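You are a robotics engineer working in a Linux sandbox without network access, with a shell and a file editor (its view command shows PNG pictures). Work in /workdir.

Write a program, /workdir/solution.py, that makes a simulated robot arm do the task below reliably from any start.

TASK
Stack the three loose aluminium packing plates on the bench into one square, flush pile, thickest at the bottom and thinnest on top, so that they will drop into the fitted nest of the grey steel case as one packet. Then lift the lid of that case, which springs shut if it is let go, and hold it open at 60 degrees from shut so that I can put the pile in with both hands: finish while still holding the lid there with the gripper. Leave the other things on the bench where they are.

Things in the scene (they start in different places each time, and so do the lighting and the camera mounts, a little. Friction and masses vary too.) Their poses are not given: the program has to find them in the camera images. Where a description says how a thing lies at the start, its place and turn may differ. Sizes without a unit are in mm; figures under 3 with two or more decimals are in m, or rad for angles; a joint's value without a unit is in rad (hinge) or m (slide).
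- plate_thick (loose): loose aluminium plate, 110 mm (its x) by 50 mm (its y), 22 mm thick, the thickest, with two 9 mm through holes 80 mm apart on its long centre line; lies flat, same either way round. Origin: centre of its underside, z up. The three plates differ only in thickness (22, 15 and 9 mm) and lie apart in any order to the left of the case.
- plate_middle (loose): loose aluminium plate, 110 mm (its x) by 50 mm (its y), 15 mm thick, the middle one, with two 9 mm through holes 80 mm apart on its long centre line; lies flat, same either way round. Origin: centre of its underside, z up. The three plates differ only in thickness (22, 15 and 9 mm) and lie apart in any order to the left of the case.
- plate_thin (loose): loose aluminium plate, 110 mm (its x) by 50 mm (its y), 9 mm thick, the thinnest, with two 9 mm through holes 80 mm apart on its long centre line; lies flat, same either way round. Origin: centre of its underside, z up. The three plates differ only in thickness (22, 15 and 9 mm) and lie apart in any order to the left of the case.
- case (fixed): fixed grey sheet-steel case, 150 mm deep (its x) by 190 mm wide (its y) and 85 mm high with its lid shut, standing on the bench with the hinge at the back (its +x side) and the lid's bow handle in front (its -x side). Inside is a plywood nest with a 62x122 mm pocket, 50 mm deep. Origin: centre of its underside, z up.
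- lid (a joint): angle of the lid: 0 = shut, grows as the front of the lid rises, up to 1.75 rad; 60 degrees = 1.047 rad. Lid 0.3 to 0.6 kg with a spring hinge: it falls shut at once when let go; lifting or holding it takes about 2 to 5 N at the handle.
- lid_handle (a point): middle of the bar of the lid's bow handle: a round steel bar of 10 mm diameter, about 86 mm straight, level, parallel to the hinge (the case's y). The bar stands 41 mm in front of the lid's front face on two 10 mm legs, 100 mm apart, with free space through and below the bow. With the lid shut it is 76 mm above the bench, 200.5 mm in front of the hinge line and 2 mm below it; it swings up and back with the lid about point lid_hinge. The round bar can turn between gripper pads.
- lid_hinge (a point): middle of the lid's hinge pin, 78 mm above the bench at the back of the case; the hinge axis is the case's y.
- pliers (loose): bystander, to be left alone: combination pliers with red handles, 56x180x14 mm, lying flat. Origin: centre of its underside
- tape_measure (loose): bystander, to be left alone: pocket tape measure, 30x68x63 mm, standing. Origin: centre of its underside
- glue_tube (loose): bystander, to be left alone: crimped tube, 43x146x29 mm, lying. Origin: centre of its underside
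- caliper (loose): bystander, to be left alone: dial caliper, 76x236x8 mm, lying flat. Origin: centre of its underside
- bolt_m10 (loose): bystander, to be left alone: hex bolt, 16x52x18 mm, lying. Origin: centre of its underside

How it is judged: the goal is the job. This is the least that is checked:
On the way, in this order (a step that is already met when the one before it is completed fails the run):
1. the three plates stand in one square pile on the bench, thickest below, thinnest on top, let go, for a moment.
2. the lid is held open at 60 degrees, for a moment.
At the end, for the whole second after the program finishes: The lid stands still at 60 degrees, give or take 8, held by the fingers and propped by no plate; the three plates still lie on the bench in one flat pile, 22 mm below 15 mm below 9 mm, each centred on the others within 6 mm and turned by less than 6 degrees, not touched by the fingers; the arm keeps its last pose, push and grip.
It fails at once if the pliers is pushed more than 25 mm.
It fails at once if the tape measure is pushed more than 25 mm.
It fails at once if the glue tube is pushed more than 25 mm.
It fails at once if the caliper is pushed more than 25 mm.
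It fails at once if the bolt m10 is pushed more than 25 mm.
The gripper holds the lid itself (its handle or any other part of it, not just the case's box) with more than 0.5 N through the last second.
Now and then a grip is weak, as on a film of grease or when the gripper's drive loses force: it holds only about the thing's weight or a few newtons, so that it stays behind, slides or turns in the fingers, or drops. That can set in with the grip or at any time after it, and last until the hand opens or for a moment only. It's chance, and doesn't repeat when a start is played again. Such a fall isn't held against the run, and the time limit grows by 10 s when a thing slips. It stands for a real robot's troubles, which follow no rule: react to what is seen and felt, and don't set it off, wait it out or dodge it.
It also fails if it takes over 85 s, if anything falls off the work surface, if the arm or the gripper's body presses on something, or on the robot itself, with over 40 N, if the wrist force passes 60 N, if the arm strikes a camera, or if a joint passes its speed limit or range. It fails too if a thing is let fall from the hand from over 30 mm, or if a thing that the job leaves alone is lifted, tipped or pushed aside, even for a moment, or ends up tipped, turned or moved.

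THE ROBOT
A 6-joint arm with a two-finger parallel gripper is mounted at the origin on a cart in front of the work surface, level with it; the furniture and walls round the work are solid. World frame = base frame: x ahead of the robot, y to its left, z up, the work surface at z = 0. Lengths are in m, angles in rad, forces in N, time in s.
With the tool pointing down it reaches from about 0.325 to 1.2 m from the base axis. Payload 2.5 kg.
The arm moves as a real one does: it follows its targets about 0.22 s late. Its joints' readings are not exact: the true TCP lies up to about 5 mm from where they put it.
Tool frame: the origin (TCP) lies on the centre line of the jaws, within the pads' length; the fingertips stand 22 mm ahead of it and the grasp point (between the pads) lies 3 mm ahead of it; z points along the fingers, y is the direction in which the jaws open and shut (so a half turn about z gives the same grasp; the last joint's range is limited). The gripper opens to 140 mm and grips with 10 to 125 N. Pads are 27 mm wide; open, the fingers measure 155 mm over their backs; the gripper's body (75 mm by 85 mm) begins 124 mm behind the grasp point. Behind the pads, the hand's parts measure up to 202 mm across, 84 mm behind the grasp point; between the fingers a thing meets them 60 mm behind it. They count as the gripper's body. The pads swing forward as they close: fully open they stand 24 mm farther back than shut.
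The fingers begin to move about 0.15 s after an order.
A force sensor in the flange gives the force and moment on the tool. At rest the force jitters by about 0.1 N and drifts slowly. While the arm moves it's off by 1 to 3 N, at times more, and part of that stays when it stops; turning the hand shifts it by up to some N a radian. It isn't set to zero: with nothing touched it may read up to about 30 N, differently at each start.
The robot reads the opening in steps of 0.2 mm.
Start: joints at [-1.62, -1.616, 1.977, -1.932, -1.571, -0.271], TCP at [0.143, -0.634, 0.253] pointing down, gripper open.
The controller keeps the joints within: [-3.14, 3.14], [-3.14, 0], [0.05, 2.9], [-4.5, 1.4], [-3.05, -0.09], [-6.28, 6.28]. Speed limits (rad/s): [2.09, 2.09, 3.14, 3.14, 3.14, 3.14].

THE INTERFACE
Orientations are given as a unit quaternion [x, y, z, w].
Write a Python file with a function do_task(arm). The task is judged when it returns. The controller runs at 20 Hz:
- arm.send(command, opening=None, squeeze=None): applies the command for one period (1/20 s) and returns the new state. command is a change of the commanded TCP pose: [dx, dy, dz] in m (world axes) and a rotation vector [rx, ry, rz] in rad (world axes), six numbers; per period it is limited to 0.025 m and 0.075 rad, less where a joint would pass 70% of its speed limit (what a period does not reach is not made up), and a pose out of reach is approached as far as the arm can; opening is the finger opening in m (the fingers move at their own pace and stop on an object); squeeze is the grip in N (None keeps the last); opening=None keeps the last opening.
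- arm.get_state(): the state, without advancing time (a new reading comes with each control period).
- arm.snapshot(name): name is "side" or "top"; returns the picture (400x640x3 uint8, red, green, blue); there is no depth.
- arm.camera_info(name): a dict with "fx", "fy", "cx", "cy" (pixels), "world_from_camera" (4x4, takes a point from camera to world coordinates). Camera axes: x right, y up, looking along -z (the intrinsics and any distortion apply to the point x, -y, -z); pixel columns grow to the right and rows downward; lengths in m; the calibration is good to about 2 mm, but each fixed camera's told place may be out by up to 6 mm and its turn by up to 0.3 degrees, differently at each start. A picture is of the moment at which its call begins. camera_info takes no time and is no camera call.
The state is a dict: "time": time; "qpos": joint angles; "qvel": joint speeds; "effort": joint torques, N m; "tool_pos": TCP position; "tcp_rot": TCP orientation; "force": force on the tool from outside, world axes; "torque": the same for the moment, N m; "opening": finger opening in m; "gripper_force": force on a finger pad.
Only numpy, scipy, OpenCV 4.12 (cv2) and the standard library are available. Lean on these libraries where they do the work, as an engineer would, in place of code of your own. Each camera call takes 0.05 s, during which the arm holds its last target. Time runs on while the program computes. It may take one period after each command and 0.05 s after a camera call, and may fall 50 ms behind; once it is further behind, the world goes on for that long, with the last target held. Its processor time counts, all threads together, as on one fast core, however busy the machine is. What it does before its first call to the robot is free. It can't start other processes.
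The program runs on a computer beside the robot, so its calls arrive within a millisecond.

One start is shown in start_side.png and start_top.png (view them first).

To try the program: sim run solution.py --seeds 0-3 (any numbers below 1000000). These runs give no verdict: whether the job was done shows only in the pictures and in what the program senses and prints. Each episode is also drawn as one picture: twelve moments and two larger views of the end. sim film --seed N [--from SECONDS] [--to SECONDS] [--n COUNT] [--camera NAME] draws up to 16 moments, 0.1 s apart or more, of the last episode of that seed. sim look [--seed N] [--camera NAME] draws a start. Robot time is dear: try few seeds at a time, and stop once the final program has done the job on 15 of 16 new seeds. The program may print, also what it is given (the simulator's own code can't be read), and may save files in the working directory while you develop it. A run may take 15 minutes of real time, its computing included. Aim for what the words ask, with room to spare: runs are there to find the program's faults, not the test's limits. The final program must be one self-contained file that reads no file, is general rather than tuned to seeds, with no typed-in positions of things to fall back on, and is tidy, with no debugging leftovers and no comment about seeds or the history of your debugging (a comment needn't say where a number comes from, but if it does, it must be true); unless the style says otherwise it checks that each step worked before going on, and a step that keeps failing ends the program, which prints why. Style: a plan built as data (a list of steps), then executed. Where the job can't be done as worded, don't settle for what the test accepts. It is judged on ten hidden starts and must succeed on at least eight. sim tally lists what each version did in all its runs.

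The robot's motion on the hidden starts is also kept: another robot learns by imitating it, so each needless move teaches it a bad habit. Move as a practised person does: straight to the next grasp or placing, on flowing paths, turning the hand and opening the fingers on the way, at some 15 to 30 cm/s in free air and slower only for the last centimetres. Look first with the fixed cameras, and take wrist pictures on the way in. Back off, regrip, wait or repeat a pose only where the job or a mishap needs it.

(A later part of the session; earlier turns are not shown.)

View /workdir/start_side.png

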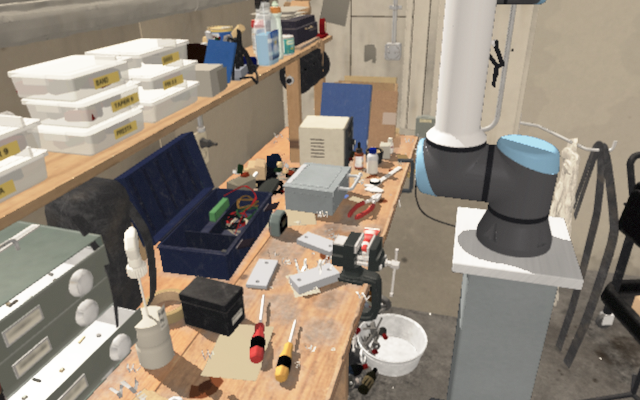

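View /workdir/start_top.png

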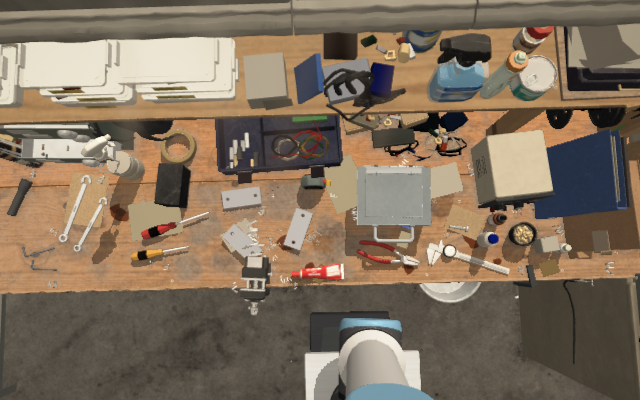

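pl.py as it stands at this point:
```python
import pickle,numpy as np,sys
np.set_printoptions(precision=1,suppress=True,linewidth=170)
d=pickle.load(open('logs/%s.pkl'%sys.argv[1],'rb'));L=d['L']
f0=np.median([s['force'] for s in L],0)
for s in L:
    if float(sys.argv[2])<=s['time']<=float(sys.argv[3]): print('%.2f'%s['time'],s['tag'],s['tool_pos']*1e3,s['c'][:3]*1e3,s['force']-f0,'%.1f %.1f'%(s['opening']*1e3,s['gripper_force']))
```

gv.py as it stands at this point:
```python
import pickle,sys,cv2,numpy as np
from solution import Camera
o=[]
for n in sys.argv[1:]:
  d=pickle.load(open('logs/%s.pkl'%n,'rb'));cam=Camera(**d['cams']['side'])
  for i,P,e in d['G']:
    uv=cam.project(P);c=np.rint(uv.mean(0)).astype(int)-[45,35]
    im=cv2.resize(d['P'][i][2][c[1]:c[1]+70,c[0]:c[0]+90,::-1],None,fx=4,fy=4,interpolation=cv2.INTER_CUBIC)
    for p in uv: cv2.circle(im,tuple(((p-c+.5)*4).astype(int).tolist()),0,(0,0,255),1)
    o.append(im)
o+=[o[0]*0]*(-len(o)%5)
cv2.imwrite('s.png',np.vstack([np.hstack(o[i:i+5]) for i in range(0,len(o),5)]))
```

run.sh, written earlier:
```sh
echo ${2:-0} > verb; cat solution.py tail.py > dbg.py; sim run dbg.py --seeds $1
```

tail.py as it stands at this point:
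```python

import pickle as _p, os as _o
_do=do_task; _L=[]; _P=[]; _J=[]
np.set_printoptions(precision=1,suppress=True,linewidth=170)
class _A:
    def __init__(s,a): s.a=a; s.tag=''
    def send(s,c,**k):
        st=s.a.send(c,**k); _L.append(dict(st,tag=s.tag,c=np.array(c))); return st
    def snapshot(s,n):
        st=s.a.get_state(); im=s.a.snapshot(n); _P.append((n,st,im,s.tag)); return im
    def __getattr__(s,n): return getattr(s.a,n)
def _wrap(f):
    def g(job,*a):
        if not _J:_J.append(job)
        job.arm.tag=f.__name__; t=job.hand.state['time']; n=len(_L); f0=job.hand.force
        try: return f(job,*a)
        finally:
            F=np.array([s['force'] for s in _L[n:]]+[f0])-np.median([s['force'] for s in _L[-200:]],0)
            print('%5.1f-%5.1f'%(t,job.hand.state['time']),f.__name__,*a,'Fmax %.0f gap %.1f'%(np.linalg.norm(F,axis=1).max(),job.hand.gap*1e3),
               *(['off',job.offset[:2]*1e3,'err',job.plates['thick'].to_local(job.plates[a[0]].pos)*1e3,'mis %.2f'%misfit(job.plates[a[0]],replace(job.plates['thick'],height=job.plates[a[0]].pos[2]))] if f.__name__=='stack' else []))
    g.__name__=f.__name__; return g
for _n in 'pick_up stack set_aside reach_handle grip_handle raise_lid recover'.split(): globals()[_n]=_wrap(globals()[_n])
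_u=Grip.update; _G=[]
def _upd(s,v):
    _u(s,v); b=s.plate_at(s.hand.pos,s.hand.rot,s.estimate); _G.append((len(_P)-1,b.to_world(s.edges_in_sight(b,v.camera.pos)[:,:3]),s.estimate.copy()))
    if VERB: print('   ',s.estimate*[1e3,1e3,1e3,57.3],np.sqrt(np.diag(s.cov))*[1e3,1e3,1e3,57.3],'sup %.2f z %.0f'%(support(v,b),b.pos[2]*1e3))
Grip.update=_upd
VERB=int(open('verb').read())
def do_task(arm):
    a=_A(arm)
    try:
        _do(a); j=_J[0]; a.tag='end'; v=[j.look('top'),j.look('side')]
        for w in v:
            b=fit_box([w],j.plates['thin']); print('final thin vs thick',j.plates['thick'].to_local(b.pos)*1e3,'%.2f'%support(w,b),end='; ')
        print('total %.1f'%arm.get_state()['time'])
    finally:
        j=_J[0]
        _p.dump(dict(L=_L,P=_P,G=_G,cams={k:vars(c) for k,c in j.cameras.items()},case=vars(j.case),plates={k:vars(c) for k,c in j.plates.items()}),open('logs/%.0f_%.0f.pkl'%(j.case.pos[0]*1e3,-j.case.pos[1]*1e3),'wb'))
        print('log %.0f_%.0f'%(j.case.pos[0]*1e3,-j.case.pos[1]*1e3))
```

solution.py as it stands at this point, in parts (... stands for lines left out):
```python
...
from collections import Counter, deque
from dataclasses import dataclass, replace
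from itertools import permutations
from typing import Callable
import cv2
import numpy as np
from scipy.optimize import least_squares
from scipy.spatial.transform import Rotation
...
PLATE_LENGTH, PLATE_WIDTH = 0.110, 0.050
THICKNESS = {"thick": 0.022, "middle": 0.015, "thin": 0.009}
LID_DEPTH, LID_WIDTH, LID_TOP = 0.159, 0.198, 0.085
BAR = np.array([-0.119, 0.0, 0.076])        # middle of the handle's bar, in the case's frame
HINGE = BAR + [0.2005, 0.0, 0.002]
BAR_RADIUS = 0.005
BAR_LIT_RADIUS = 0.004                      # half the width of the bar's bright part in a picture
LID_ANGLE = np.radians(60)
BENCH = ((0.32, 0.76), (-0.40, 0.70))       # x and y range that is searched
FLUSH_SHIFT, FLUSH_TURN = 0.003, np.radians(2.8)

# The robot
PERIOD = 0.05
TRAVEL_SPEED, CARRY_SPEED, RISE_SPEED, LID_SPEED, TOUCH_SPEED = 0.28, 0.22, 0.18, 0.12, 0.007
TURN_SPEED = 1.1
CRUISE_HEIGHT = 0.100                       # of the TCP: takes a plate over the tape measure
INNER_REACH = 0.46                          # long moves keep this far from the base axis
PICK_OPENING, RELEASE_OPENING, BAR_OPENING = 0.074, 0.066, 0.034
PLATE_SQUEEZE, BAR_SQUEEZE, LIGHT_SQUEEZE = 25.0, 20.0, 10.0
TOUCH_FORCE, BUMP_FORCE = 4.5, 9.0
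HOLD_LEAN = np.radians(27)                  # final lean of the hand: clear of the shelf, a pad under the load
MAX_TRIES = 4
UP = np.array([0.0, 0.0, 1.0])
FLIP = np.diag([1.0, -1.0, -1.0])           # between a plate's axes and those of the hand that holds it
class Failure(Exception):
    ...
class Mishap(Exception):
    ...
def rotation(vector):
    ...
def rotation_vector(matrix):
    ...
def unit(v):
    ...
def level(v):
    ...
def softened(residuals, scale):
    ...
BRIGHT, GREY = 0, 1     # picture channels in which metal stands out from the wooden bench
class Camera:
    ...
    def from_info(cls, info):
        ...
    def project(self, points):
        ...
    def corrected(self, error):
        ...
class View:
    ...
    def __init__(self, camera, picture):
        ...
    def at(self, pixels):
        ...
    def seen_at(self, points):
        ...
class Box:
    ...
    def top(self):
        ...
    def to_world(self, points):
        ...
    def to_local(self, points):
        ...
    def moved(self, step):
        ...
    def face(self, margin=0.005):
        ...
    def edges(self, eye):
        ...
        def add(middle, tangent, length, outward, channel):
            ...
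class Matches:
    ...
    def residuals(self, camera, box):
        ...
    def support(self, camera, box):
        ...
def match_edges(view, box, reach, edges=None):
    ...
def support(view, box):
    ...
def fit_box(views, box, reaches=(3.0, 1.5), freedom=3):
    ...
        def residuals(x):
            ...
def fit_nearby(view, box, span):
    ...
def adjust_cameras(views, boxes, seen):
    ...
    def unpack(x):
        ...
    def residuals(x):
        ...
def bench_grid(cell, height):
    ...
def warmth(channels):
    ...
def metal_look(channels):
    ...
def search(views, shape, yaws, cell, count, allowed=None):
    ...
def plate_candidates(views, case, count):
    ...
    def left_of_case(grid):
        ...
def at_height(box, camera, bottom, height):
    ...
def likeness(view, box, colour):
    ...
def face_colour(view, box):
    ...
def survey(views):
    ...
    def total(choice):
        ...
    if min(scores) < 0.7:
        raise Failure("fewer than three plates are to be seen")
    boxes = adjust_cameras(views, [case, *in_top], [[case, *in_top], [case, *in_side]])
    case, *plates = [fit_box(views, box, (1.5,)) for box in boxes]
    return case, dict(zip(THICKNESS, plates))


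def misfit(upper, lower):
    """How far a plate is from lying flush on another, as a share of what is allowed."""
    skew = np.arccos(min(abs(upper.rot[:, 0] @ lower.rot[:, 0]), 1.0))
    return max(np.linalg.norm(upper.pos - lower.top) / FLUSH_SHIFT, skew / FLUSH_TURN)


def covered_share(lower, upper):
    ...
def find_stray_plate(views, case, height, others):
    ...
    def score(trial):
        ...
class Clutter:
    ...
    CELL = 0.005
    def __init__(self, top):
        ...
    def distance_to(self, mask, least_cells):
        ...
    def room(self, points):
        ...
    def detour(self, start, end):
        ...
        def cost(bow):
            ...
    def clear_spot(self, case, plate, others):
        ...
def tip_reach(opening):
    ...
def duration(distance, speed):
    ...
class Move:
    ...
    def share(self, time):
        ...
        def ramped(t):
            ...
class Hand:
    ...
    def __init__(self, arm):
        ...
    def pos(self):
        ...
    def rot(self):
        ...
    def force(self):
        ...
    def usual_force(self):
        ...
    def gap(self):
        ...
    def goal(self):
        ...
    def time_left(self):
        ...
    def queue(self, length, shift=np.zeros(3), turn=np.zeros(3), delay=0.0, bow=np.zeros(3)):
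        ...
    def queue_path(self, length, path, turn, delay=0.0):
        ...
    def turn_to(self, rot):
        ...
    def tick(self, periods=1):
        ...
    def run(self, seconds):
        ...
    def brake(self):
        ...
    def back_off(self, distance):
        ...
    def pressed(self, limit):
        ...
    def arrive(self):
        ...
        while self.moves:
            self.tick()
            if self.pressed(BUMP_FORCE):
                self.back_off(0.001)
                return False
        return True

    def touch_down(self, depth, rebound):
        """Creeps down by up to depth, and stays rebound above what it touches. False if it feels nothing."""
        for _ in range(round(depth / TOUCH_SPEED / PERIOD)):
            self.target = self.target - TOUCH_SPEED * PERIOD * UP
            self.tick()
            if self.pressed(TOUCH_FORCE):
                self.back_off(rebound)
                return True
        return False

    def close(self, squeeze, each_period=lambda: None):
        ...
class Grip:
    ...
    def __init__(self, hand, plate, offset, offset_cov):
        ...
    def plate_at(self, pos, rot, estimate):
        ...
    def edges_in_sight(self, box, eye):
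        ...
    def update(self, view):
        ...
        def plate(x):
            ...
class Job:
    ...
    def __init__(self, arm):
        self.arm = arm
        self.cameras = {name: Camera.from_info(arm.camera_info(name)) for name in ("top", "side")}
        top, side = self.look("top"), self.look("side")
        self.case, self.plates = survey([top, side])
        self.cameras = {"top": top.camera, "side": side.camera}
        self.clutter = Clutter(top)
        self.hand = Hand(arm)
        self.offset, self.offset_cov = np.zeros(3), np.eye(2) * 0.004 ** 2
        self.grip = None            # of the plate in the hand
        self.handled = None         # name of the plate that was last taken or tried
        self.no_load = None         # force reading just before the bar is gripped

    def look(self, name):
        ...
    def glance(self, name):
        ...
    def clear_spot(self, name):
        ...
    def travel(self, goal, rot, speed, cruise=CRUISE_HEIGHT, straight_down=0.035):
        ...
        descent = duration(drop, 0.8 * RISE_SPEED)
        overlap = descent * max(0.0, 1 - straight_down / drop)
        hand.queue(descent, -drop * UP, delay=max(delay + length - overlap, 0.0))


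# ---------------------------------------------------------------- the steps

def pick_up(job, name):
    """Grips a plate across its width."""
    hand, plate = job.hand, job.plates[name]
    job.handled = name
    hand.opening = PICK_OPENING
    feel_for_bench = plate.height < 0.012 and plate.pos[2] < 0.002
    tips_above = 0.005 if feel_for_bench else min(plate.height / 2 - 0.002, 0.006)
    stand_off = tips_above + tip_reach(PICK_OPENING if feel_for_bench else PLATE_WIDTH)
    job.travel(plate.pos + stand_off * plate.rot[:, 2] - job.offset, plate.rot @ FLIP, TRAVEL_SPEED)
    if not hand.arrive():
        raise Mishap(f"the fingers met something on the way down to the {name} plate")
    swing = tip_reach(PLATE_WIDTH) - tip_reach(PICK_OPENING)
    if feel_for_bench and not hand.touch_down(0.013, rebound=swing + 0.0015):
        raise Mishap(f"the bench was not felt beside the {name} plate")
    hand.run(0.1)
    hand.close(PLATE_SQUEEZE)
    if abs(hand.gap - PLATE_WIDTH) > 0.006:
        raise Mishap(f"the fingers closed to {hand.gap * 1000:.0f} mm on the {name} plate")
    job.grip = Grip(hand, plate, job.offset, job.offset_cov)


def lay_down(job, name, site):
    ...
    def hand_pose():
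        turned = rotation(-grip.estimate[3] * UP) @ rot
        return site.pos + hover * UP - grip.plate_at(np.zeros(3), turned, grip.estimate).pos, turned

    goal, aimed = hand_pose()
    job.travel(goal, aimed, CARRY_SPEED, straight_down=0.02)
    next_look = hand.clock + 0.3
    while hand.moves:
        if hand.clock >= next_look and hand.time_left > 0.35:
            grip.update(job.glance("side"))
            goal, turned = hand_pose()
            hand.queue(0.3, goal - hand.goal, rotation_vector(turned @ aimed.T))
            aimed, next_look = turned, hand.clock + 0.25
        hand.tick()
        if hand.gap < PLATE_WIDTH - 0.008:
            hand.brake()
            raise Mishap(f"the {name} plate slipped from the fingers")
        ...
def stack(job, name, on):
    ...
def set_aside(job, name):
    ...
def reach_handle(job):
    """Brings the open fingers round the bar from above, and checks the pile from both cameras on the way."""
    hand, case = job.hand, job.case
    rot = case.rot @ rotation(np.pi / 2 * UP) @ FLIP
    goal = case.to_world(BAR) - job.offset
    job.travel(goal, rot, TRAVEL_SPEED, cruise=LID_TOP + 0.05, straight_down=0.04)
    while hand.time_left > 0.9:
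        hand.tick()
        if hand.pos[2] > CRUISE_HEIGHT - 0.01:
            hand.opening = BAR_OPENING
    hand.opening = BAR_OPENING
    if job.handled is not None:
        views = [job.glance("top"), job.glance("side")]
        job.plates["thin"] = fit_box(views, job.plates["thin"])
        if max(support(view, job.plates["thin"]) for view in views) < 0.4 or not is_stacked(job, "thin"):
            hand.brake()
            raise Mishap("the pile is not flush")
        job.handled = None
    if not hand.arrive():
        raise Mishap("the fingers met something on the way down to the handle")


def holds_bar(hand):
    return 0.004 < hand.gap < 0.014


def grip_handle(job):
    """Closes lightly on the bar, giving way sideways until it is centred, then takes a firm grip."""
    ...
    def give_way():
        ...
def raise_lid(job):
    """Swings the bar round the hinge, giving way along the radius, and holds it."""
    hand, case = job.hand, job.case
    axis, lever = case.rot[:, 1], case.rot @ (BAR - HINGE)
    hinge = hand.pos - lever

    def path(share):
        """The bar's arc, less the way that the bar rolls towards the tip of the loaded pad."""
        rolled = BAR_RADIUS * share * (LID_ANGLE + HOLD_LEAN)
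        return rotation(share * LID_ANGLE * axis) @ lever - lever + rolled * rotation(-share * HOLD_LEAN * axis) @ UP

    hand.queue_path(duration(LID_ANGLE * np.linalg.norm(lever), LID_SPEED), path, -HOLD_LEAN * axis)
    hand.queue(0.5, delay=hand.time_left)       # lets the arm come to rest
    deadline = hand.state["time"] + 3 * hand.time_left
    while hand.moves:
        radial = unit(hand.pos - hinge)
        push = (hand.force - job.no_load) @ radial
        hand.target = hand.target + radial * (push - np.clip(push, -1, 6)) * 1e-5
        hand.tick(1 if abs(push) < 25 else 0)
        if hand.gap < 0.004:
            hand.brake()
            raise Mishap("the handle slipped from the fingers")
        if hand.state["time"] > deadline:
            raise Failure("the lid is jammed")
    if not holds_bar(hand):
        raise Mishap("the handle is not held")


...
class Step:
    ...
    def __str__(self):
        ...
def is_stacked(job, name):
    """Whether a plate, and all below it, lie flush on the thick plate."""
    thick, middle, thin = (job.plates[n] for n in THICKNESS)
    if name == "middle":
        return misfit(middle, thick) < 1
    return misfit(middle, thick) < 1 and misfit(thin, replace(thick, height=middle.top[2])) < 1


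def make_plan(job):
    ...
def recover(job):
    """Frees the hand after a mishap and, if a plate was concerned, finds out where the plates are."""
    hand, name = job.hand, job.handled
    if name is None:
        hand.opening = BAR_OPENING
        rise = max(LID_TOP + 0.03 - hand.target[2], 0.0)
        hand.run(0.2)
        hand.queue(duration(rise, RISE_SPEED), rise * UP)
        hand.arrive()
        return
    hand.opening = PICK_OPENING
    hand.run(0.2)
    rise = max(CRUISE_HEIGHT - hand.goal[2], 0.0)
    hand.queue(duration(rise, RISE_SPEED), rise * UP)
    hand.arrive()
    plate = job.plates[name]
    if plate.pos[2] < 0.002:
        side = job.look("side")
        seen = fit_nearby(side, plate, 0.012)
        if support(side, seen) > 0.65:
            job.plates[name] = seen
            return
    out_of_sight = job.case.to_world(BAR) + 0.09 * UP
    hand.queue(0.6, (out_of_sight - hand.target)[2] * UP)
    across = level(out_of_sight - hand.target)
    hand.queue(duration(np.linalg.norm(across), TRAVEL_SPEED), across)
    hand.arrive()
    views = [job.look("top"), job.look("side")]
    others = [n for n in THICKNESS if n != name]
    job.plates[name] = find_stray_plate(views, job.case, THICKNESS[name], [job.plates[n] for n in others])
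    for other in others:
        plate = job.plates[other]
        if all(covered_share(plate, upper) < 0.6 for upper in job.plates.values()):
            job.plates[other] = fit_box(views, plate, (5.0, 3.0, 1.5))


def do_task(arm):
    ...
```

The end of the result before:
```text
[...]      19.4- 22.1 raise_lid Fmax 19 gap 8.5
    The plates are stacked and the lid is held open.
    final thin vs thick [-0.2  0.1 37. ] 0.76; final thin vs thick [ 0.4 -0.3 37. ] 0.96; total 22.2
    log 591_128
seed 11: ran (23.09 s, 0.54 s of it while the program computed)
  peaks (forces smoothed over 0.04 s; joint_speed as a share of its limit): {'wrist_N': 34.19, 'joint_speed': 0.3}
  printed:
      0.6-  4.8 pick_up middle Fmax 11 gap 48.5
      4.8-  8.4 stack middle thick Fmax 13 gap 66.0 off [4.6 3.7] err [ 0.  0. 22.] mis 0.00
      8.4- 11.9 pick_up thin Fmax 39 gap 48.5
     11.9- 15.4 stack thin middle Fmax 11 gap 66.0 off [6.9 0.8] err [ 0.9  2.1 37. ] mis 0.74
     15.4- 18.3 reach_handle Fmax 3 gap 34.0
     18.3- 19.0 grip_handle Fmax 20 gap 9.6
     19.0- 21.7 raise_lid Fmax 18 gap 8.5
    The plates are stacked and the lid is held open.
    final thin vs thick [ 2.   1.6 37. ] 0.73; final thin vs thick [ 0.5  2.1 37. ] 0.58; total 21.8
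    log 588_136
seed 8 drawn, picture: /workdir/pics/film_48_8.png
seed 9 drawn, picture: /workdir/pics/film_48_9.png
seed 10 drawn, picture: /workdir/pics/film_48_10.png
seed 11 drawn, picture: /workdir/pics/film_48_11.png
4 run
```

```bash
cd /workdir; python3 pl.py 579_124 10.9 12.7; python3 pl.py 588_136 10.4 11.9;python3 pl.py 579_124 18.7 21.5 | awk 'NR%3==0'; python3 gv.py 579_124 591_128 588_136
```

View /workdir/pics/film_48_10.png

View /workdir/s.png

```text
10.92 pick_up [486.9  92.2  28. ] [ 0.  0. -0.] [ 1.7 -0.8 -0. ] 74.1 0.0
10.97 pick_up [486.8  92.1  25.9] [ 0.   0.  -0.3] [ 1.3 -0.7  0.2] 74.1 0.0
11.02 pick_up [486.8  92.1  24.3] [ 0.   0.  -0.3] [2.5 0.2 0.5] 74.1 0.0
11.07 pick_up [486.8  92.1  23.3] [ 0.   0.  -0.3] [ 2.1 -0.9 -0.2] 74.1 0.0
11.12 pick_up [486.8  92.1  22.5] [ 0.   0.  -0.3] [ 2.6 -0.6  0.3] 74.1 0.0
11.17 pick_up [486.9  92.   21.9] [ 0.   0.  -0.3] [ 2.5 -0.3  0.3] 74.1 0.0
11.22 pick_up [486.9  92.   21.4] [ 0.   0.  -0.3] [ 2.1 -0.1  0. ] 74.1 0.0
11.27 pick_up [486.9  92.   20.9] [ 0.   0.  -0.3] [2.5 0.3 0.3] 74.1 0.0
11.32 pick_up [486.9  92.   20.5] [ 0.   0.  -0.3] [ 2.4 -0.6  0.5] 74.1 0.0
11.37 pick_up [486.9  92.   20.1] [ 0.   0.  -0.3] [ 2.4 -0.7  0.2] 74.1 0.0
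11.42 pick_up [486.9  92.   19.7] [ 0.   0.  -0.3] [ 2.2 -0.4  0.2] 74.1 0.0
11.47 pick_up [486.9  92.   19.4] [ 0.   0.  -0.3] [ 2.1 -0.4  0.3] 74.1 0.0
11.52 pick_up [486.9  92.   19. ] [ 0.   0.  -0.3] [ 2.3 -0.7  0.1] 74.1 0.0
11.57 pick_up [486.9  92.   18.7] [ 0.   0.  -0.3] [ 2.4 -0.8  0.6] 74.1 0.0
11.62 pick_up [486.9  92.   18.3] [ 0.   0.  -0.3] [ 2.6 -0.9  0.2] 74.1 0.0
11.67 pick_up [486.9  92.   18. ] [ 0.   0.  -0.3] [ 2.8 -0.7 -0. ] 74.1 0.0
11.72 pick_up [486.9  92.   17.6] [ 0.   0.  -0.3] [ 2.2 -0.8  0.4] 74.1 0.0
11.77 pick_up [486.9  92.   17.3] [ 0.   0.  -0.3] [ 2.1 -0.8  0.7] 74.1 0.0
11.82 pick_up [486.9  92.   16.9] [ 0.   0.  -0.3] [ 2.2 -1.2  0.5] 74.1 0.0
11.87 pick_up [486.9  92.   16.6] [ 0.   0.  -0.3] [ 2.  -1.1  0.4] 74.1 0.0
11.92 pick_up [486.9  92.   16.2] [ 0.   0.  -0.3] [ 2.2 -1.   0.1] 74.1 0.0
11.97 pick_up [486.9  92.   15.9] [ 0.   0.  -0.3] [ 2.4 -1.   0.7] 74.1 0.2
12.02 pick_up [487.   92.   15.6] [ 0.   0.  -0.3] [-7.8  0.5 23.5] 74.1 11.5
12.07 pick_up [487.1  92.   15.5] [0.1 0.  6.4] [-17.8   2.2  42.7] 74.1 21.1
12.12 pick_up [487.   92.1  15.7] [0. 0. 0.] [-10.1   0.9  22.5] 74.1 11.0
12.17 pick_up [486.9  92.1  16.3] [0. 0. 0.] [ 1.6 -0.9  0.5] 74.1 0.0
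12.22 pick_up [486.9  92.1  17.4] [0. 0. 0.] [ 2.1 -0.4  0.3] 74.1 0.0
12.27 pick_up [487.   92.   18.3] [0. 0. 0.] [ 2.5 -1.   0.6] 74.1 0.0
12.32 pick_up [487.  92.  19.] [0. 0. 0.] [ 2.3 -0.3  0.5] 74.1 0.0
12.37 pick_up [487.   92.   19.5] [0. 0. 0.] [ 2.2 -0.9  0.7] 64.1 0.0
12.42 pick_up [487.1  92.   19.9] [0. 0. 0.] [ 2.  -1.8  0.2] 51.7 0.0
12.47 pick_up [487.3  92.   20.2] [0. 0. 0.] [ 2.5 -0.9 -0.4] 48.5 25.3
12.52 pick_up [487.1  92.   20.2] [0. 0. 0.] [ 2.1 -1.1 -0.3] 48.5 25.3
12.57 pick_up [487.   92.   20.2] [0. 0. 0.] [ 2.3 -0.9 -0.9] 48.5 25.3
12.62 stack [486.9  92.1  20.2] [0.  0.  0.1] [ 2.4 -0.8 -1. ] 48.5 25.3
12.67 stack [486.9  92.1  20.3] [0.  0.  0.8] [ 2.5 -1.  -0.7] 48.5 25.3
10.44 pick_up [506.9 213.5  23.2] [ 0.   0.  -0.3] [-0.5  1.5  0.4] 74.1 0.0
10.49 pick_up [506.9 213.5  22.5] [ 0.   0.  -0.3] [-0.4  1.5  0.2] 74.1 0.0
10.54 pick_up [506.9 213.5  21.9] [ 0.   0.  -0.3] [-0.   0.8 -0.2] 74.1 0.0
10.59 pick_up [507.  213.5  21.4] [ 0.   0.  -0.3] [-0.6  0.8  0.4] 74.1 0.0
10.64 pick_up [507.  213.5  20.9] [ 0.   0.  -0.3] [-0.7  0.9  0.4] 74.1 0.0
10.69 pick_up [507.  213.5  20.5] [ 0.   0.  -0.3] [-0.5  1.1  0.4] 74.1 0.0
10.74 pick_up [507.  213.5  20.1] [ 0.   0.  -0.3] [-0.1  0.9 -0.1] 74.1 0.0
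10.79 pick_up [507.  213.5  19.7] [ 0.   0.  -0.3] [-0.4  0.7  0. ] 74.1 0.0
10.84 pick_up [507.  213.5  19.4] [ 0.   0.  -0.3] [-0.2  0.9 -0. ] 74.1 0.0
10.89 pick_up [507.  213.5  19. ] [ 0.   0.  -0.3] [-0.7  0.4  0.3] 74.1 0.0
10.94 pick_up [507.  213.5  18.7] [ 0.   0.  -0.3] [-0.3  0.6  0.2] 74.1 0.0
10.99 pick_up [507.  213.5  18.3] [ 0.   0.  -0.3] [0.  0.7 0.4] 74.1 0.0
11.04 pick_up [507.  213.5  18. ] [ 0.   0.  -0.3] [-0.3  0.5  1.2] 74.1 0.0
11.09 pick_up [507.  213.5  17.6] [ 0.   0.  -0.3] [-0.6  0.3  0.5] 74.1 0.0
11.14 pick_up [507.  213.5  17.3] [ 0.   0.  -0.3] [-0.5  0.6  0.2] 74.1 0.0
11.19 pick_up [507.  213.5  16.9] [ 0.   0.  -0.3] [-0.5  1.1  0.2] 74.1 0.0
11.24 pick_up [507.  213.5  16.6] [ 0.   0.  -0.3] [-0.4  0.6  0.3] 74.1 0.0
11.29 pick_up [507.  213.5  16.2] [ 0.   0.  -0.3] [-0.1  0.6  0.5] 74.1 0.1
11.34 pick_up [507.1 213.5  16. ] [ 0.   0.  -0.3] [-9.  -1.9 21.5] 74.1 10.4
11.39 pick_up [507.2 213.5  15.9] [0.1 0.  6.4] [-15.5  -3.9  35.1] 74.1 17.4
11.44 pick_up [507.1 213.5  16. ] [0. 0. 0.] [-10.7  -2.5  19.6] 74.1 10.0
11.49 pick_up [507.  213.5  16.7] [0. 0. 0.] [-0.5  0.5  0. ] 74.1 0.0
11.54 pick_up [507.  213.5  17.7] [0. 0. 0.] [-0.5  0.8 -0.2] 74.1 0.0
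11.59 pick_up [507.1 213.5  18.7] [0. 0. 0.] [-0.8  0.6 -0.5] 74.1 0.0
11.64 pick_up [507.1 213.5  19.4] [0. 0. 0.] [-0.   0.7  0.2] 74.1 0.0
11.69 pick_up [507.1 213.5  19.9] [0. 0. 0.] [ 0.   1.1 -0.2] 64.1 0.0
11.74 pick_up [507.1 213.5  20.2] [0. 0. 0.] [ 0.2  0.2 -0.6] 51.7 0.0
11.79 pick_up [507.4 213.5  20.6] [0. 0. 0.] [-0.1  0.5 -0.9] 48.5 25.9
11.84 pick_up [507.1 213.5  20.6] [0. 0. 0.] [-0.3  0.6 -0.6] 48.5 25.9
11.89 pick_up [507.  213.5  20.6] [0. 0. 0.] [-0.6  0.8 -0.9] 48.5 25.9
18.82 raise_lid [461.3 -92.1  76.2] [-0.   0.   0.5] [0.3 2.3 2. ] 8.6 23.8
18.97 raise_lid [461.3 -92.1  76.8] [ 0.1 -0.   3.7] [ 1.4  1.1 -2.4] 8.6 23.5
19.12 raise_lid [461.3 -92.1  82.1] [ 0.5 -0.1  6.1] [ 0.3 -0.7 -5.4] 8.6 23.2
19.27 raise_lid [461.9 -92.2  94.7] [ 1.  -0.2  6.1] [-2.3  0.4 -5.4] 8.6 23.0
19.42 raise_lid [463.8 -92.6 111.2] [ 1.5 -0.3  6. ] [-6.4  1.2 -3.4] 8.6 22.8
19.57 raise_lid [467.1 -93.4 128.7] [ 2.  -0.5  5.8] [-9.5  1.1 -4.8] 8.6 22.7
19.72 raise_lid [471.9 -94.5 146.2] [ 2.4 -0.6  5.6] [-13.6   2.5   0.2] 8.6 22.7
19.87 raise_lid [478.1 -95.9 163.4] [ 2.8 -0.6  5.4] [-17.1   2.7   1.6] 8.6 22.8
20.02 raise_lid [485.7 -97.7 180. ] [ 3.2 -0.7  5.1] [-18.    3.4   3.7] 8.6 22.8
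20.17 raise_lid [494.7 -99.8 196.1] [ 3.6 -0.8  4.7] [-17.5   3.2   3.8] 8.6 22.6
20.32 raise_lid [ 505.  -102.1  211.3] [ 4.1 -0.9  4.3] [-9.4  0.   0.3] 8.6 21.6
20.47 raise_lid [ 516.4 -104.8  225.1] [ 4.4 -1.   3.9] [-5.5 -0.1 -6.1] 8.6 20.8
20.62 raise_lid [ 528.8 -107.5  237.6] [ 3.6 -0.8  2.7] [-2.7 -1.3 -5.6] 8.6 20.5
20.77 raise_lid [ 540.7 -110.3  247.9] [ 1.1 -0.3  0.7] [-2.1 -1.9 -8.3] 8.6 20.0
20.92 raise_lid [ 548.4 -112.   253.7] [ 0.  -0.  -0.1] [ -0.3  -3.  -10.6] 8.6 19.7
21.07 raise_lid [ 551.5 -112.7  255.7] [ 0.  -0.  -0.1] [-2.2 -3.  -9.3] 8.6 19.7
21.22 raise_lid [ 552.5 -113.   256.4] [ 0. -0. -0.] [-3.5 -2.7 -6.4] 8.6 20.1
21.37 raise_lid [ 553.  -113.1  256.7] [ 0. -0. -0.] [-5.6 -1.4 -4. ] 8.6 20.3
```

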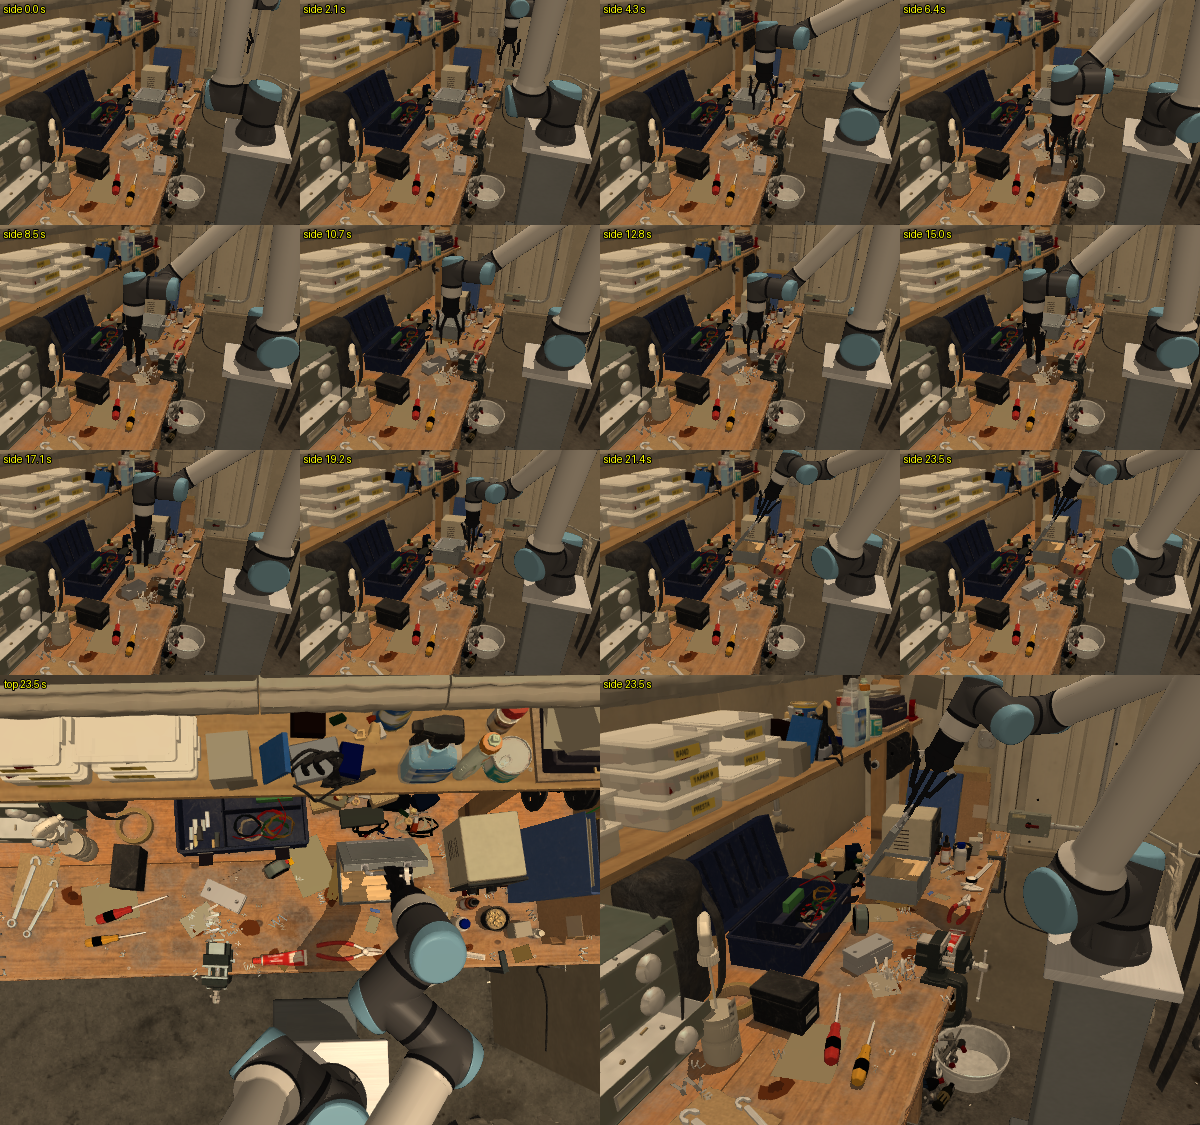

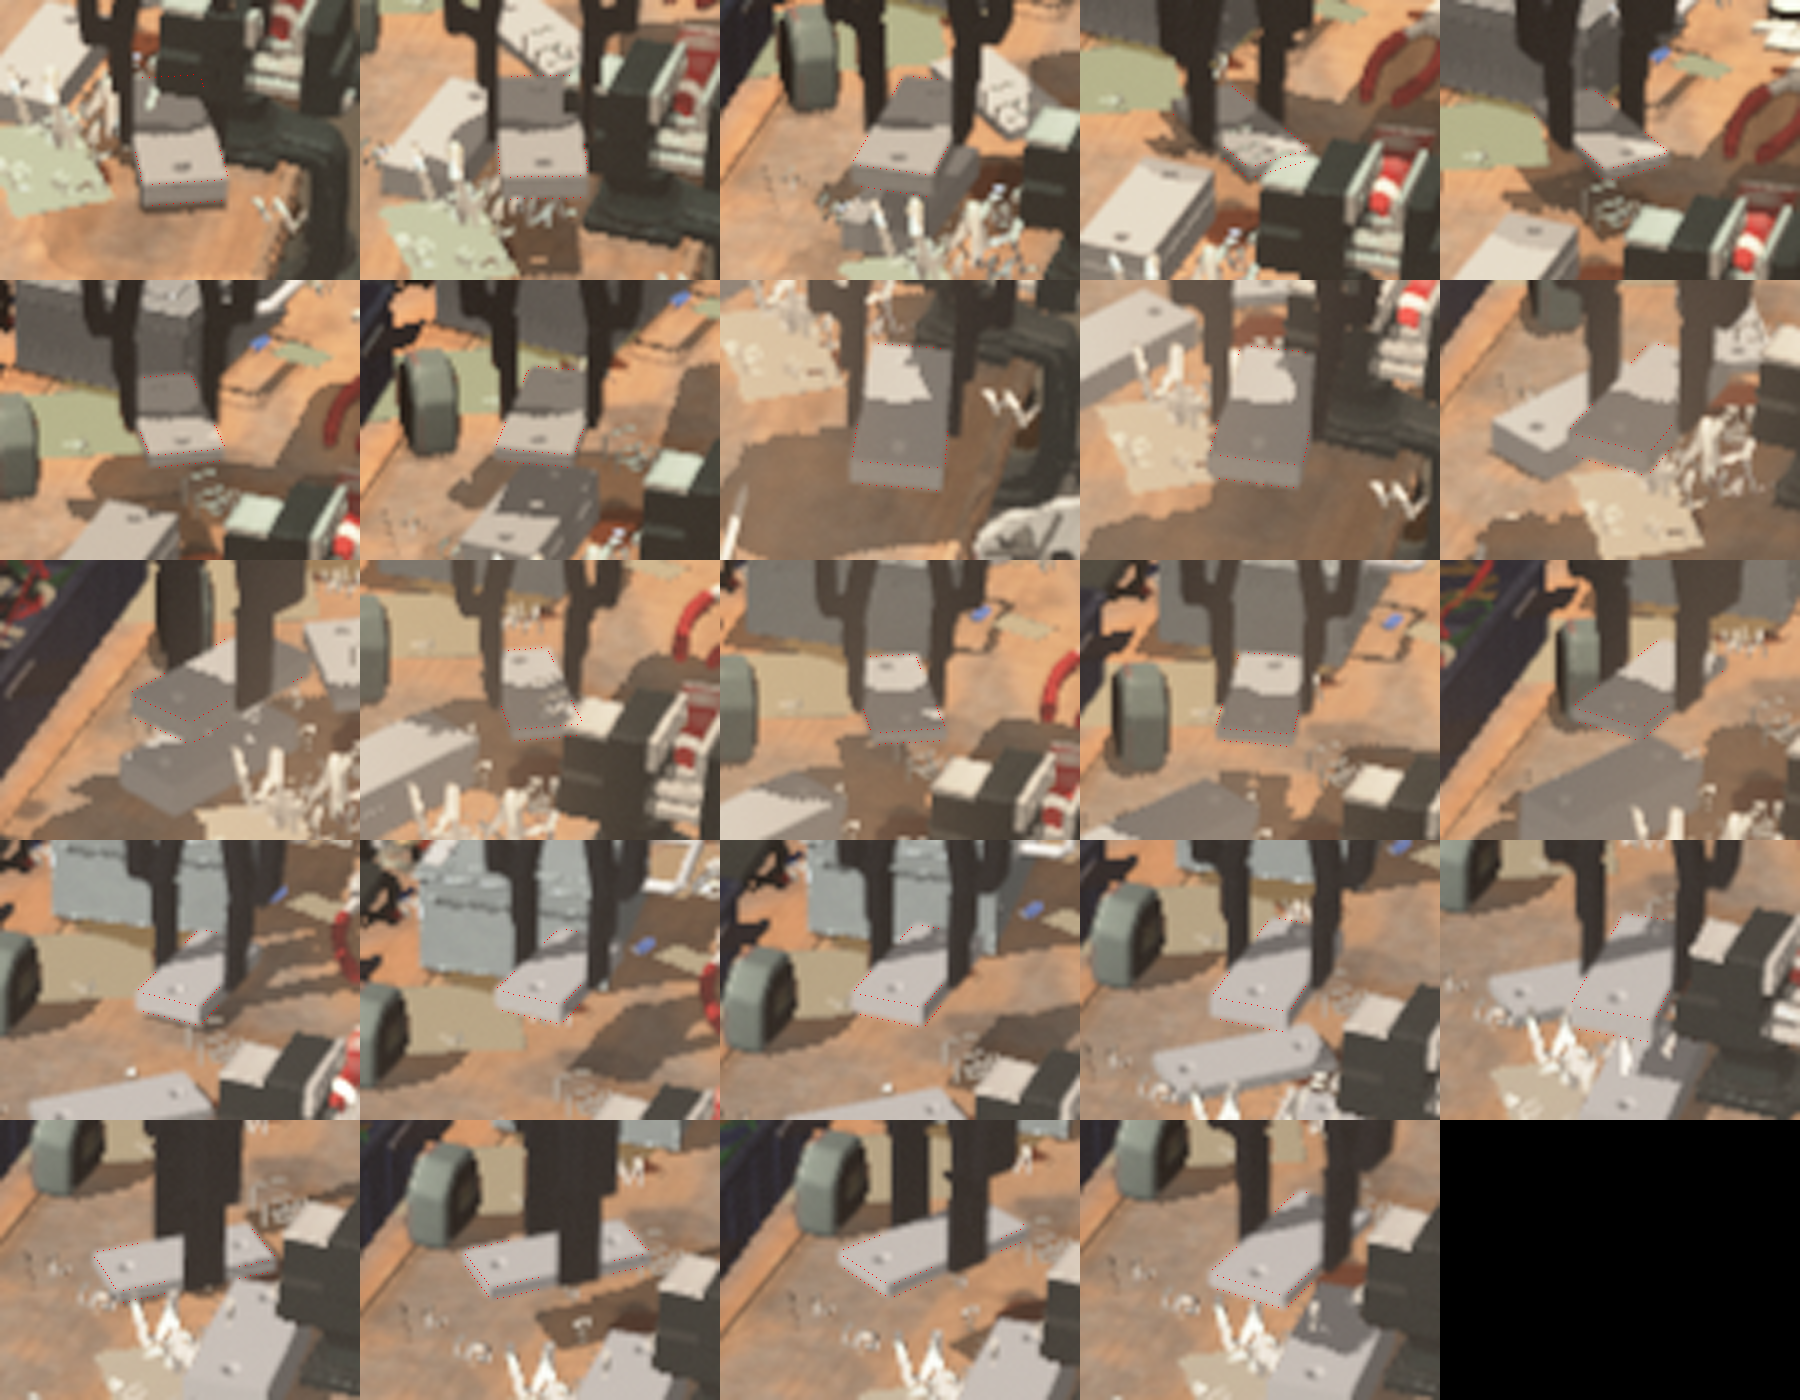

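```bash
cd /workdir; python3 - <<'E'
s=open('solution.py').read()
a=s.index('def pick_up');b=s.index('def holds_bar')
s=s[:a]+'''def inspect(job, name, cameras):
    """Looks in passing at a plate that was laid down. Returns whether it could be seen well."""
    views = [job.glance(camera) for camera in cameras]
    plate = job.plates[name]
    clear = [view for view in views if support(view, fit_box([view], plate)) > 0.5]
    if clear:
        job.plates[name] = fit_box(clear, plate)
        if plate.pos[2] > 0.003 and not is_stacked(job, name):
            raise Mishap(f"the {name} plate is not flush on the pile")
    return bool(clear)


def pick_up(job, name):
    """Grips a plate across its width, checking on the way the plate that was laid down before."""
    hand, plate = job.hand, job.plates[name]
    hand.opening = PICK_OPENING
    stand_off = tip_reach(PLATE_WIDTH) + plate.height / 3 - job.extra_depth
    job.travel(plate.pos + stand_off * plate.rot[:, 2] - job.offset, plate.rot @ FLIP, TRAVEL_SPEED)
    if job.handled is not None:
        hand.run(hand.time_left - 0.8)
        inspect(job, job.handled, ("top", "side"))
    job.handled = name
    if not hand.arrive():
        raise Mishap(f"the fingers met something on the way down to the {name} plate")
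    hand.run(0.1)
    no_load = hand.usual_force

    def give_way():
        if (hand.force - no_load)[2] > 2 * BUMP_FORCE:
            hand.target[2] = hand.pos[2] + 0.0005

    hand.close(PLATE_SQUEEZE, give_way)
    if hand.gap < PLATE_WIDTH / 2:
        job.extra_depth = 0.002
    if abs(hand.gap - PLATE_WIDTH) > 0.006:
        raise Mishap(f"the fingers closed to {hand.gap * 1000:.0f} mm on the {name} plate")
    job.grip = Grip(hand, plate, job.offset, job.offset_cov)


def lay_down(job, name, site):
    """Carries the held plate to the site (a pose for it), steering by the side camera, and lets go."""
    hand, grip = job.hand, job.grip
    hover = 0.0025
    rot = rotation(hand.turn_to(site.rot @ FLIP)) @ hand.target_rot

    def hand_pose():
        turned = rotation(-grip.estimate[3] * UP) @ rot
        return site.pos + hover * UP - grip.plate_at(np.zeros(3), turned, grip.estimate).pos, turned

    goal, aimed = hand_pose()
    job.travel(goal, aimed, CARRY_SPEED, straight_down=0.02)
    next_look, landed = hand.clock + 0.3, False
    while hand.moves:
        if hand.clock >= next_look and hand.time_left > 0.35:
            grip.update(job.glance("side"))
            goal, turned = hand_pose()
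            hand.queue(0.3, goal - hand.goal, rotation_vector(turned @ aimed.T))
            aimed, next_look = turned, hand.clock + 0.25
        hand.tick()
        if hand.gap < PLATE_WIDTH - 0.008:
            raise Mishap(f"the {name} plate slipped from the fingers")
        if hand.time_left < 0.5 and hand.pos[2] < goal[2] + 0.025 and hand.pressed(BUMP_FORCE):
            hand.back_off(0.0005)
            landed = True
    job.plates[name] = site
    if not landed and not hand.touch_down(hover + 0.005):
        raise Mishap(f"the {name} plate was not felt to touch down")
    job.offset, job.offset_cov = np.r_[grip.estimate[:2], 0.0], grip.cov[:2, :2] + np.eye(2) * 0.001 ** 2
    hand.opening = RELEASE_OPENING
    hand.run(0.25)
    rise = CRUISE_HEIGHT - hand.target[2]
    hand.queue(duration(rise, RISE_SPEED), rise * UP)
    hand.run(0.35)
    inspect(job, name, ("side",))


def stack(job, name, on):
    """Lays the held plate flush on the plate below it."""
    lower, base = job.plates[on], job.plates["thick"]
    pos = level(lower.pos + base.pos) / 2 + lower.top[2] * UP
    lay_down(job, name, replace(base, pos=pos, height=THICKNESS[name], shows_foot=False))


def set_aside(job, name):
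    """Lays the held plate on a bare part of the bench."""
    plate = job.plates[name]
    yaw = np.arctan2(plate.rot[1, 0], plate.rot[0, 0])
    lay_down(job, name, Box(job.clear_spot(name), rotation(yaw * UP), plate.height))


def reach_handle(job):
    """Brings the open fingers round the bar from above, and checks the pile from both cameras on the way."""
    hand, case = job.hand, job.case
    rot = case.rot @ rotation(np.pi / 2 * UP) @ FLIP
    job.travel(case.to_world(BAR) - job.offset, rot, TRAVEL_SPEED, cruise=LID_TOP + 0.05, straight_down=0.04)
    hand.run(min(0.3, hand.time_left - 0.7))
    hand.opening = BAR_OPENING
    if job.handled is not None:
        hand.run(hand.time_left - 0.7)
        if not inspect(job, job.handled, ("top", "side")):
            raise Mishap("the top of the pile is not to be seen")
        job.handled = None
    if not hand.arrive():
        raise Mishap("the fingers met something on the way down to the handle")


'''+s[b:]
s=s.replace('''    def touch_down(self, depth, rebound):
        """Creeps down by up to depth, and stays rebound above what it touches. False if it feels nothing."""''','''    def touch_down(self, depth):
        """Creeps down by up to depth. Returns whether it felt a touch."""''').replace("self.back_off(rebound)","self.back_off(0.0005)")
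s=s.replace('''            hand.brake()
            raise Mishap("the handle''','''            raise Mishap("the handle''')
s=s.replace('''    hand, name = job.hand, job.handled
''','''    hand, name = job.hand, job.handled
    hand.brake()
    job.handled = None
''')
s=s.replace("# name of the plate that was last taken or tried","# name of the plate last handled, until its place is confirmed\n        self.extra_depth = 0.0      # grips go deeper once the fingers have shut above a plate")
s=s.replace("FLUSH_SHIFT, FLUSH_TURN = 0.003, np.radians(2.8)","FLUSH_SHIFT, FLUSH_TURN = 0.0035, np.radians(3.0)")
s=s.replace('''    if name == "middle":
        return misfit(middle, thick) < 1
    return misfit(middle, thick) < 1 and misfit(thin, replace(thick, height=middle.top[2])) < 1
''','''    pairs = [(middle, thick)]
    if name == "thin":
        pairs += [(thin, middle), (thin, replace(thick, height=middle.top[2]))]
    return all(is_flush(upper, lower) for upper, lower in pairs)
''')
s=s.replace('''def misfit(upper, lower):
    """How far a plate is from lying flush on another, as a share of what is allowed."""''','''def is_flush(upper, lower):''').replace("return max(np.linalg.norm(upper.pos - lower.top) / FLUSH_SHIFT, skew / FLUSH_TURN)","return np.linalg.norm(upper.pos - lower.top) < FLUSH_SHIFT and skew < FLUSH_TURN")
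s=s.replace("np.clip(push, -1, 6)","np.clip(push, -2, 3)")
open('solution.py','w').write(s)
t=open('tail.py').read()
t=t.replace(""",'mis %.2f'%misfit(job.plates[a[0]],replace(job.plates['thick'],height=job.plates[a[0]].pos[2]))""","")
t=t.replace("        print('total %.1f'%arm.get_state()['time'])","        print('middle',j.plates['thick'].to_local(j.plates['middle'].pos)*1e3,'q3max %.2f'%max(s['qpos'][2] for s in _L))")
open('tail.py','w').write(t)
E
sh run.sh 0-7 0
```

```text
seed 0: ran (27.69 s, 1.04 s of it while the program computed)
  peaks (forces smoothed over 0.04 s; joint_speed as a share of its limit): {'wrist_N': 13.47, 'joint_speed': 0.39}
  printed:
      0.8-  4.9 pick_up middle Fmax 11 gap 48.5
      4.9-  8.7 stack middle thick Fmax 15 gap 66.0 off [ 3.3 -0.8] err [ 0.  0. 22.]
      8.7- 10.6 pick_up thin Fmax 8 gap 48.3
     10.6- 11.1 stack thin middle Fmax 8 gap 16.4 off [ 3.3 -0.8] err [  50.2 -101.7   -0. ]
    stack thin middle: the thin plate slipped from the fingers
     11.1- 13.8 recover Fmax 3 gap 74.1
     13.8- 17.2 pick_up thin Fmax 8 gap 48.3
     17.2- 20.1 stack thin middle Fmax 12 gap 66.0 off [ 3.2 -0.4] err [ 0.7  0.8 37. ]
     20.1- 23.1 reach_handle Fmax 4 gap 34.0
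     23.1- 23.6 grip_handle Fmax 3 gap 9.2
     23.6- 26.3 raise_lid Fmax 14 gap 8.6
    The plates are stacked and the lid is held open.
    final thin vs thick [ 1.5  0.3 37. ] 0.96; final thin vs thick [ 0.8  0.6 37. ] 0.83; middle [ 0.9  0.5 22. ] q3max 2.51
    log 582_161
seed 1: ran (22.79 s, 0.89 s of it while the program computed)
  peaks (forces smoothed over 0.04 s; joint_speed as a share of its limit): {'wrist_N': 19.89, 'joint_speed': 0.52}
  printed:
      1.0-  6.4 pick_up middle Fmax 10 gap 48.5
      6.4-  9.8 stack middle thick Fmax 12 gap 66.0 off [4.4 1. ] err [ 0.1 -0.1 22. ]
      9.8- 12.2 pick_up thin Fmax 11 gap 48.3
     12.2- 15.6 stack thin middle Fmax 12 gap 66.0 off [2.9 0.9] err [-0.6  0.2 37. ]
     15.6- 18.0 reach_handle Fmax 4 gap 34.0
     18.0- 18.7 grip_handle Fmax 17 gap 9.4
     18.7- 21.4 raise_lid Fmax 17 gap 8.5
    The plates are stacked and the lid is held open.
    final thin vs thick [-0.9 -0.4 37. ] 0.95; final thin vs thick [-0.6 -0.3 37. ] 0.95; middle [-0.4 -0.4 22. ] q3max 2.41
    log 605_166
seed 2: stopped at 5.93 s: the force at the wrist passed 60 N (5.93 s, 0.86 s of it while the program computed)
  peaks (forces smoothed over 0.04 s; joint_speed as a share of its limit): {'wrist_N': 62.86, 'joint_speed': 0.29}
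  printed:
      1.0-  5.9 pick_up middle Fmax 71 gap 74.1
    pick_up middle: the fingers met something on the way down to the middle plate
      5.9-  5.9 recover Fmax 71 gap 74.1
    log 556_143
seed 3: stopped at 5.10 s: the force at the wrist passed 60 N (5.1 s, 0.76 s of it while the program computed)
  peaks (forces smoothed over 0.04 s; joint_speed as a share of its limit): {'wrist_N': 66.2, 'joint_speed': 0.3}
  printed:
      0.9-  5.1 pick_up middle Fmax 64 gap 74.1
    log 568_204
seed 4: ran (22.95 s, 0.75 s of it while the program computed)
  peaks (forces smoothed over 0.04 s; joint_speed as a share of its limit): {'wrist_N': 15.56, 'joint_speed': 0.3}
  printed:
      0.8-  6.1 pick_up middle Fmax 10 gap 48.5
      6.1-  9.5 stack middle thick Fmax 16 gap 66.0 off [-0.3 -2.9] err [ 1.4 -2.  22. ]
      9.5- 12.3 pick_up thin Fmax 11 gap 48.3
     12.3- 16.1 stack thin middle Fmax 16 gap 66.0 off [ 1.1 -2.3] err [ 0.5 -0.4 37. ]
     16.1- 18.3 reach_handle Fmax 3 gap 34.0
     18.3- 18.9 grip_handle Fmax 10 gap 9.4
     18.9- 21.6 raise_lid Fmax 12 gap 8.6
    The plates are stacked and the lid is held open.
    final thin vs thick [ 1.1  0.1 37. ] 0.98; final thin vs thick [ 1.3  0.2 37. ] 0.94; middle [ 0.9 -0.7 22. ] q3max 2.44
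    log 599_117
seed 5: ran (27.92 s, 0.97 s of it while the program computed)
  peaks (forces smoothed over 0.04 s; joint_speed as a share of its limit): {'wrist_N': 14.46, 'joint_speed': 0.3}
  printed:
      0.6-  5.0 pick_up middle Fmax 13 gap 48.5
      5.0-  8.2 stack middle thick Fmax 15 gap 66.0 off [ 2.7 -2.2] err [ 1.6 -0.5 22. ]
      8.2- 10.2 pick_up thin Fmax 10 gap 48.3
     10.2- 12.7 stack thin middle Fmax 10 gap 66.0 off [ 2.6 -2.1] err [-2.8 -1.1 37. ]
    stack thin middle: the thin plate is not flush on the pile
     12.7- 15.1 recover Fmax 3 gap 74.1
     15.1- 18.8 pick_up thin Fmax 9 gap 48.3
     18.8- 20.5 stack thin middle Fmax 11 gap 66.0 off [ 2.6 -2.1] err [ 0.7 -0.8 37. ]
     20.5- 23.3 reach_handle Fmax 5 gap 34.0
     23.3- 23.9 grip_handle Fmax 7 gap 9.4
     23.9- 26.5 raise_lid Fmax 13 gap 8.6
    The plates are stacked and the lid is held open.
    final thin vs thick [ 0.8 -1.  37. ] 0.89; final thin vs thick [ 0.3 -1.1 37. ] 0.94; middle [ 1.4 -0.9 22. ] q3max 2.49
    log 558_153
seed 6: ran (27.3 s, 0.7 s of it while the program computed)
  peaks (forces smoothed over 0.04 s; joint_speed as a share of its limit): {'wrist_N': 15.31, 'joint_speed': 0.37}
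  printed:
      0.8-  6.3 pick_up middle Fmax 11 gap 48.7
      6.3-  6.8 stack middle thick Fmax 12 gap 12.4 off [0. 0.] err [229.4 -84.3  -0. ]
    stack middle thick: the middle plate slipped from the fingers
      6.8-  7.4 recover Fmax 2 gap 74.1
      7.4-  8.9 pick_up middle Fmax 10 gap 48.7
      8.9-  9.3 stack middle thick Fmax 10 gap 27.8 off [0. 0.] err [225.9 -88.5  -0. ]
    stack middle thick: the middle plate slipped from the fingers
      9.3- 10.1 recover Fmax 2 gap 74.1
     10.1- 11.6 pick_up middle Fmax 11 gap 48.7
     11.6- 14.9 stack middle thick Fmax 11 gap 66.0 off [5.4 0.7] err [-1.7  0.6 22. ]
     14.9- 17.0 pick_up thin Fmax 12 gap 48.3
     17.0- 20.1 stack thin middle Fmax 13 gap 66.0 off [4. 1.] err [-0.4  0.1 37. ]
     20.1- 22.6 reach_handle Fmax 4 gap 34.0
     22.6- 23.2 grip_handle Fmax 13 gap 9.4
     23.2- 25.9 raise_lid Fmax 16 gap 8.5
    The plates are stacked and the lid is held open.
    final thin vs thick [-0.   0.5 37. ] 0.92; final thin vs thick [-0.3  0.5 37. ] 0.95; middle [-1.   0.5 22. ] q3max 2.48
    log 615_157
seed 7: ran (27.01 s, 1.06 s of it while the program computed)
  peaks (forces smoothed over 0.04 s; joint_speed as a share of its limit): {'wrist_N': 13.78, 'joint_speed': 0.41}
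  printed:
      1.2-  6.4 pick_up middle Fmax 10 gap 48.7
      6.4- 10.1 stack middle thick Fmax 13 gap 66.0 off [6.1 1.5] err [ 0.  0. 22.]
     10.1- 12.7 pick_up thin Fmax 11 gap 48.3
     12.7- 13.2 stack thin middle Fmax 11 gap 11.1 off [6.1 1.5] err [-227.4  208.    -0. ]
    stack thin middle: the thin plate slipped from the fingers
     13.2- 13.9 recover Fmax 2 gap 74.1
     13.9- 15.4 pick_up thin Fmax 11 gap 48.3
     15.4- 19.3 stack thin middle Fmax 13 gap 66.0 off [5.1 1.5] err [ 0.1  0.  37. ]
     19.3- 22.4 reach_handle Fmax 4 gap 34.0
     22.4- 23.0 grip_handle Fmax 9 gap 9.4
     23.0- 25.6 raise_lid Fmax 14 gap 8.6
    The plates are stacked and the lid is held open.
    final thin vs thick [ 0.9 -0.1 37. ] 0.97; final thin vs thick [ 1.7 -0.5 37. ] 0.83; middle [ 0.3  0.  22. ] q3max 2.47
    log 587_100
seed 0 drawn, picture: /workdir/pics/film_56_0.png
seed 1 drawn, picture: /workdir/pics/film_56_1.png
seed 2 drawn, picture: /workdir/pics/film_56_2.png
seed 3 drawn, picture: /workdir/pics/film_56_3.png
seed 4 drawn, picture: /workdir/pics/film_56_4.png
seed 5 drawn, picture: /workdir/pics/film_56_5.png
seed 6 drawn, picture: /workdir/pics/film_56_6.png
seed 7 drawn, picture: /workdir/pics/film_56_7.png
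8 run
```

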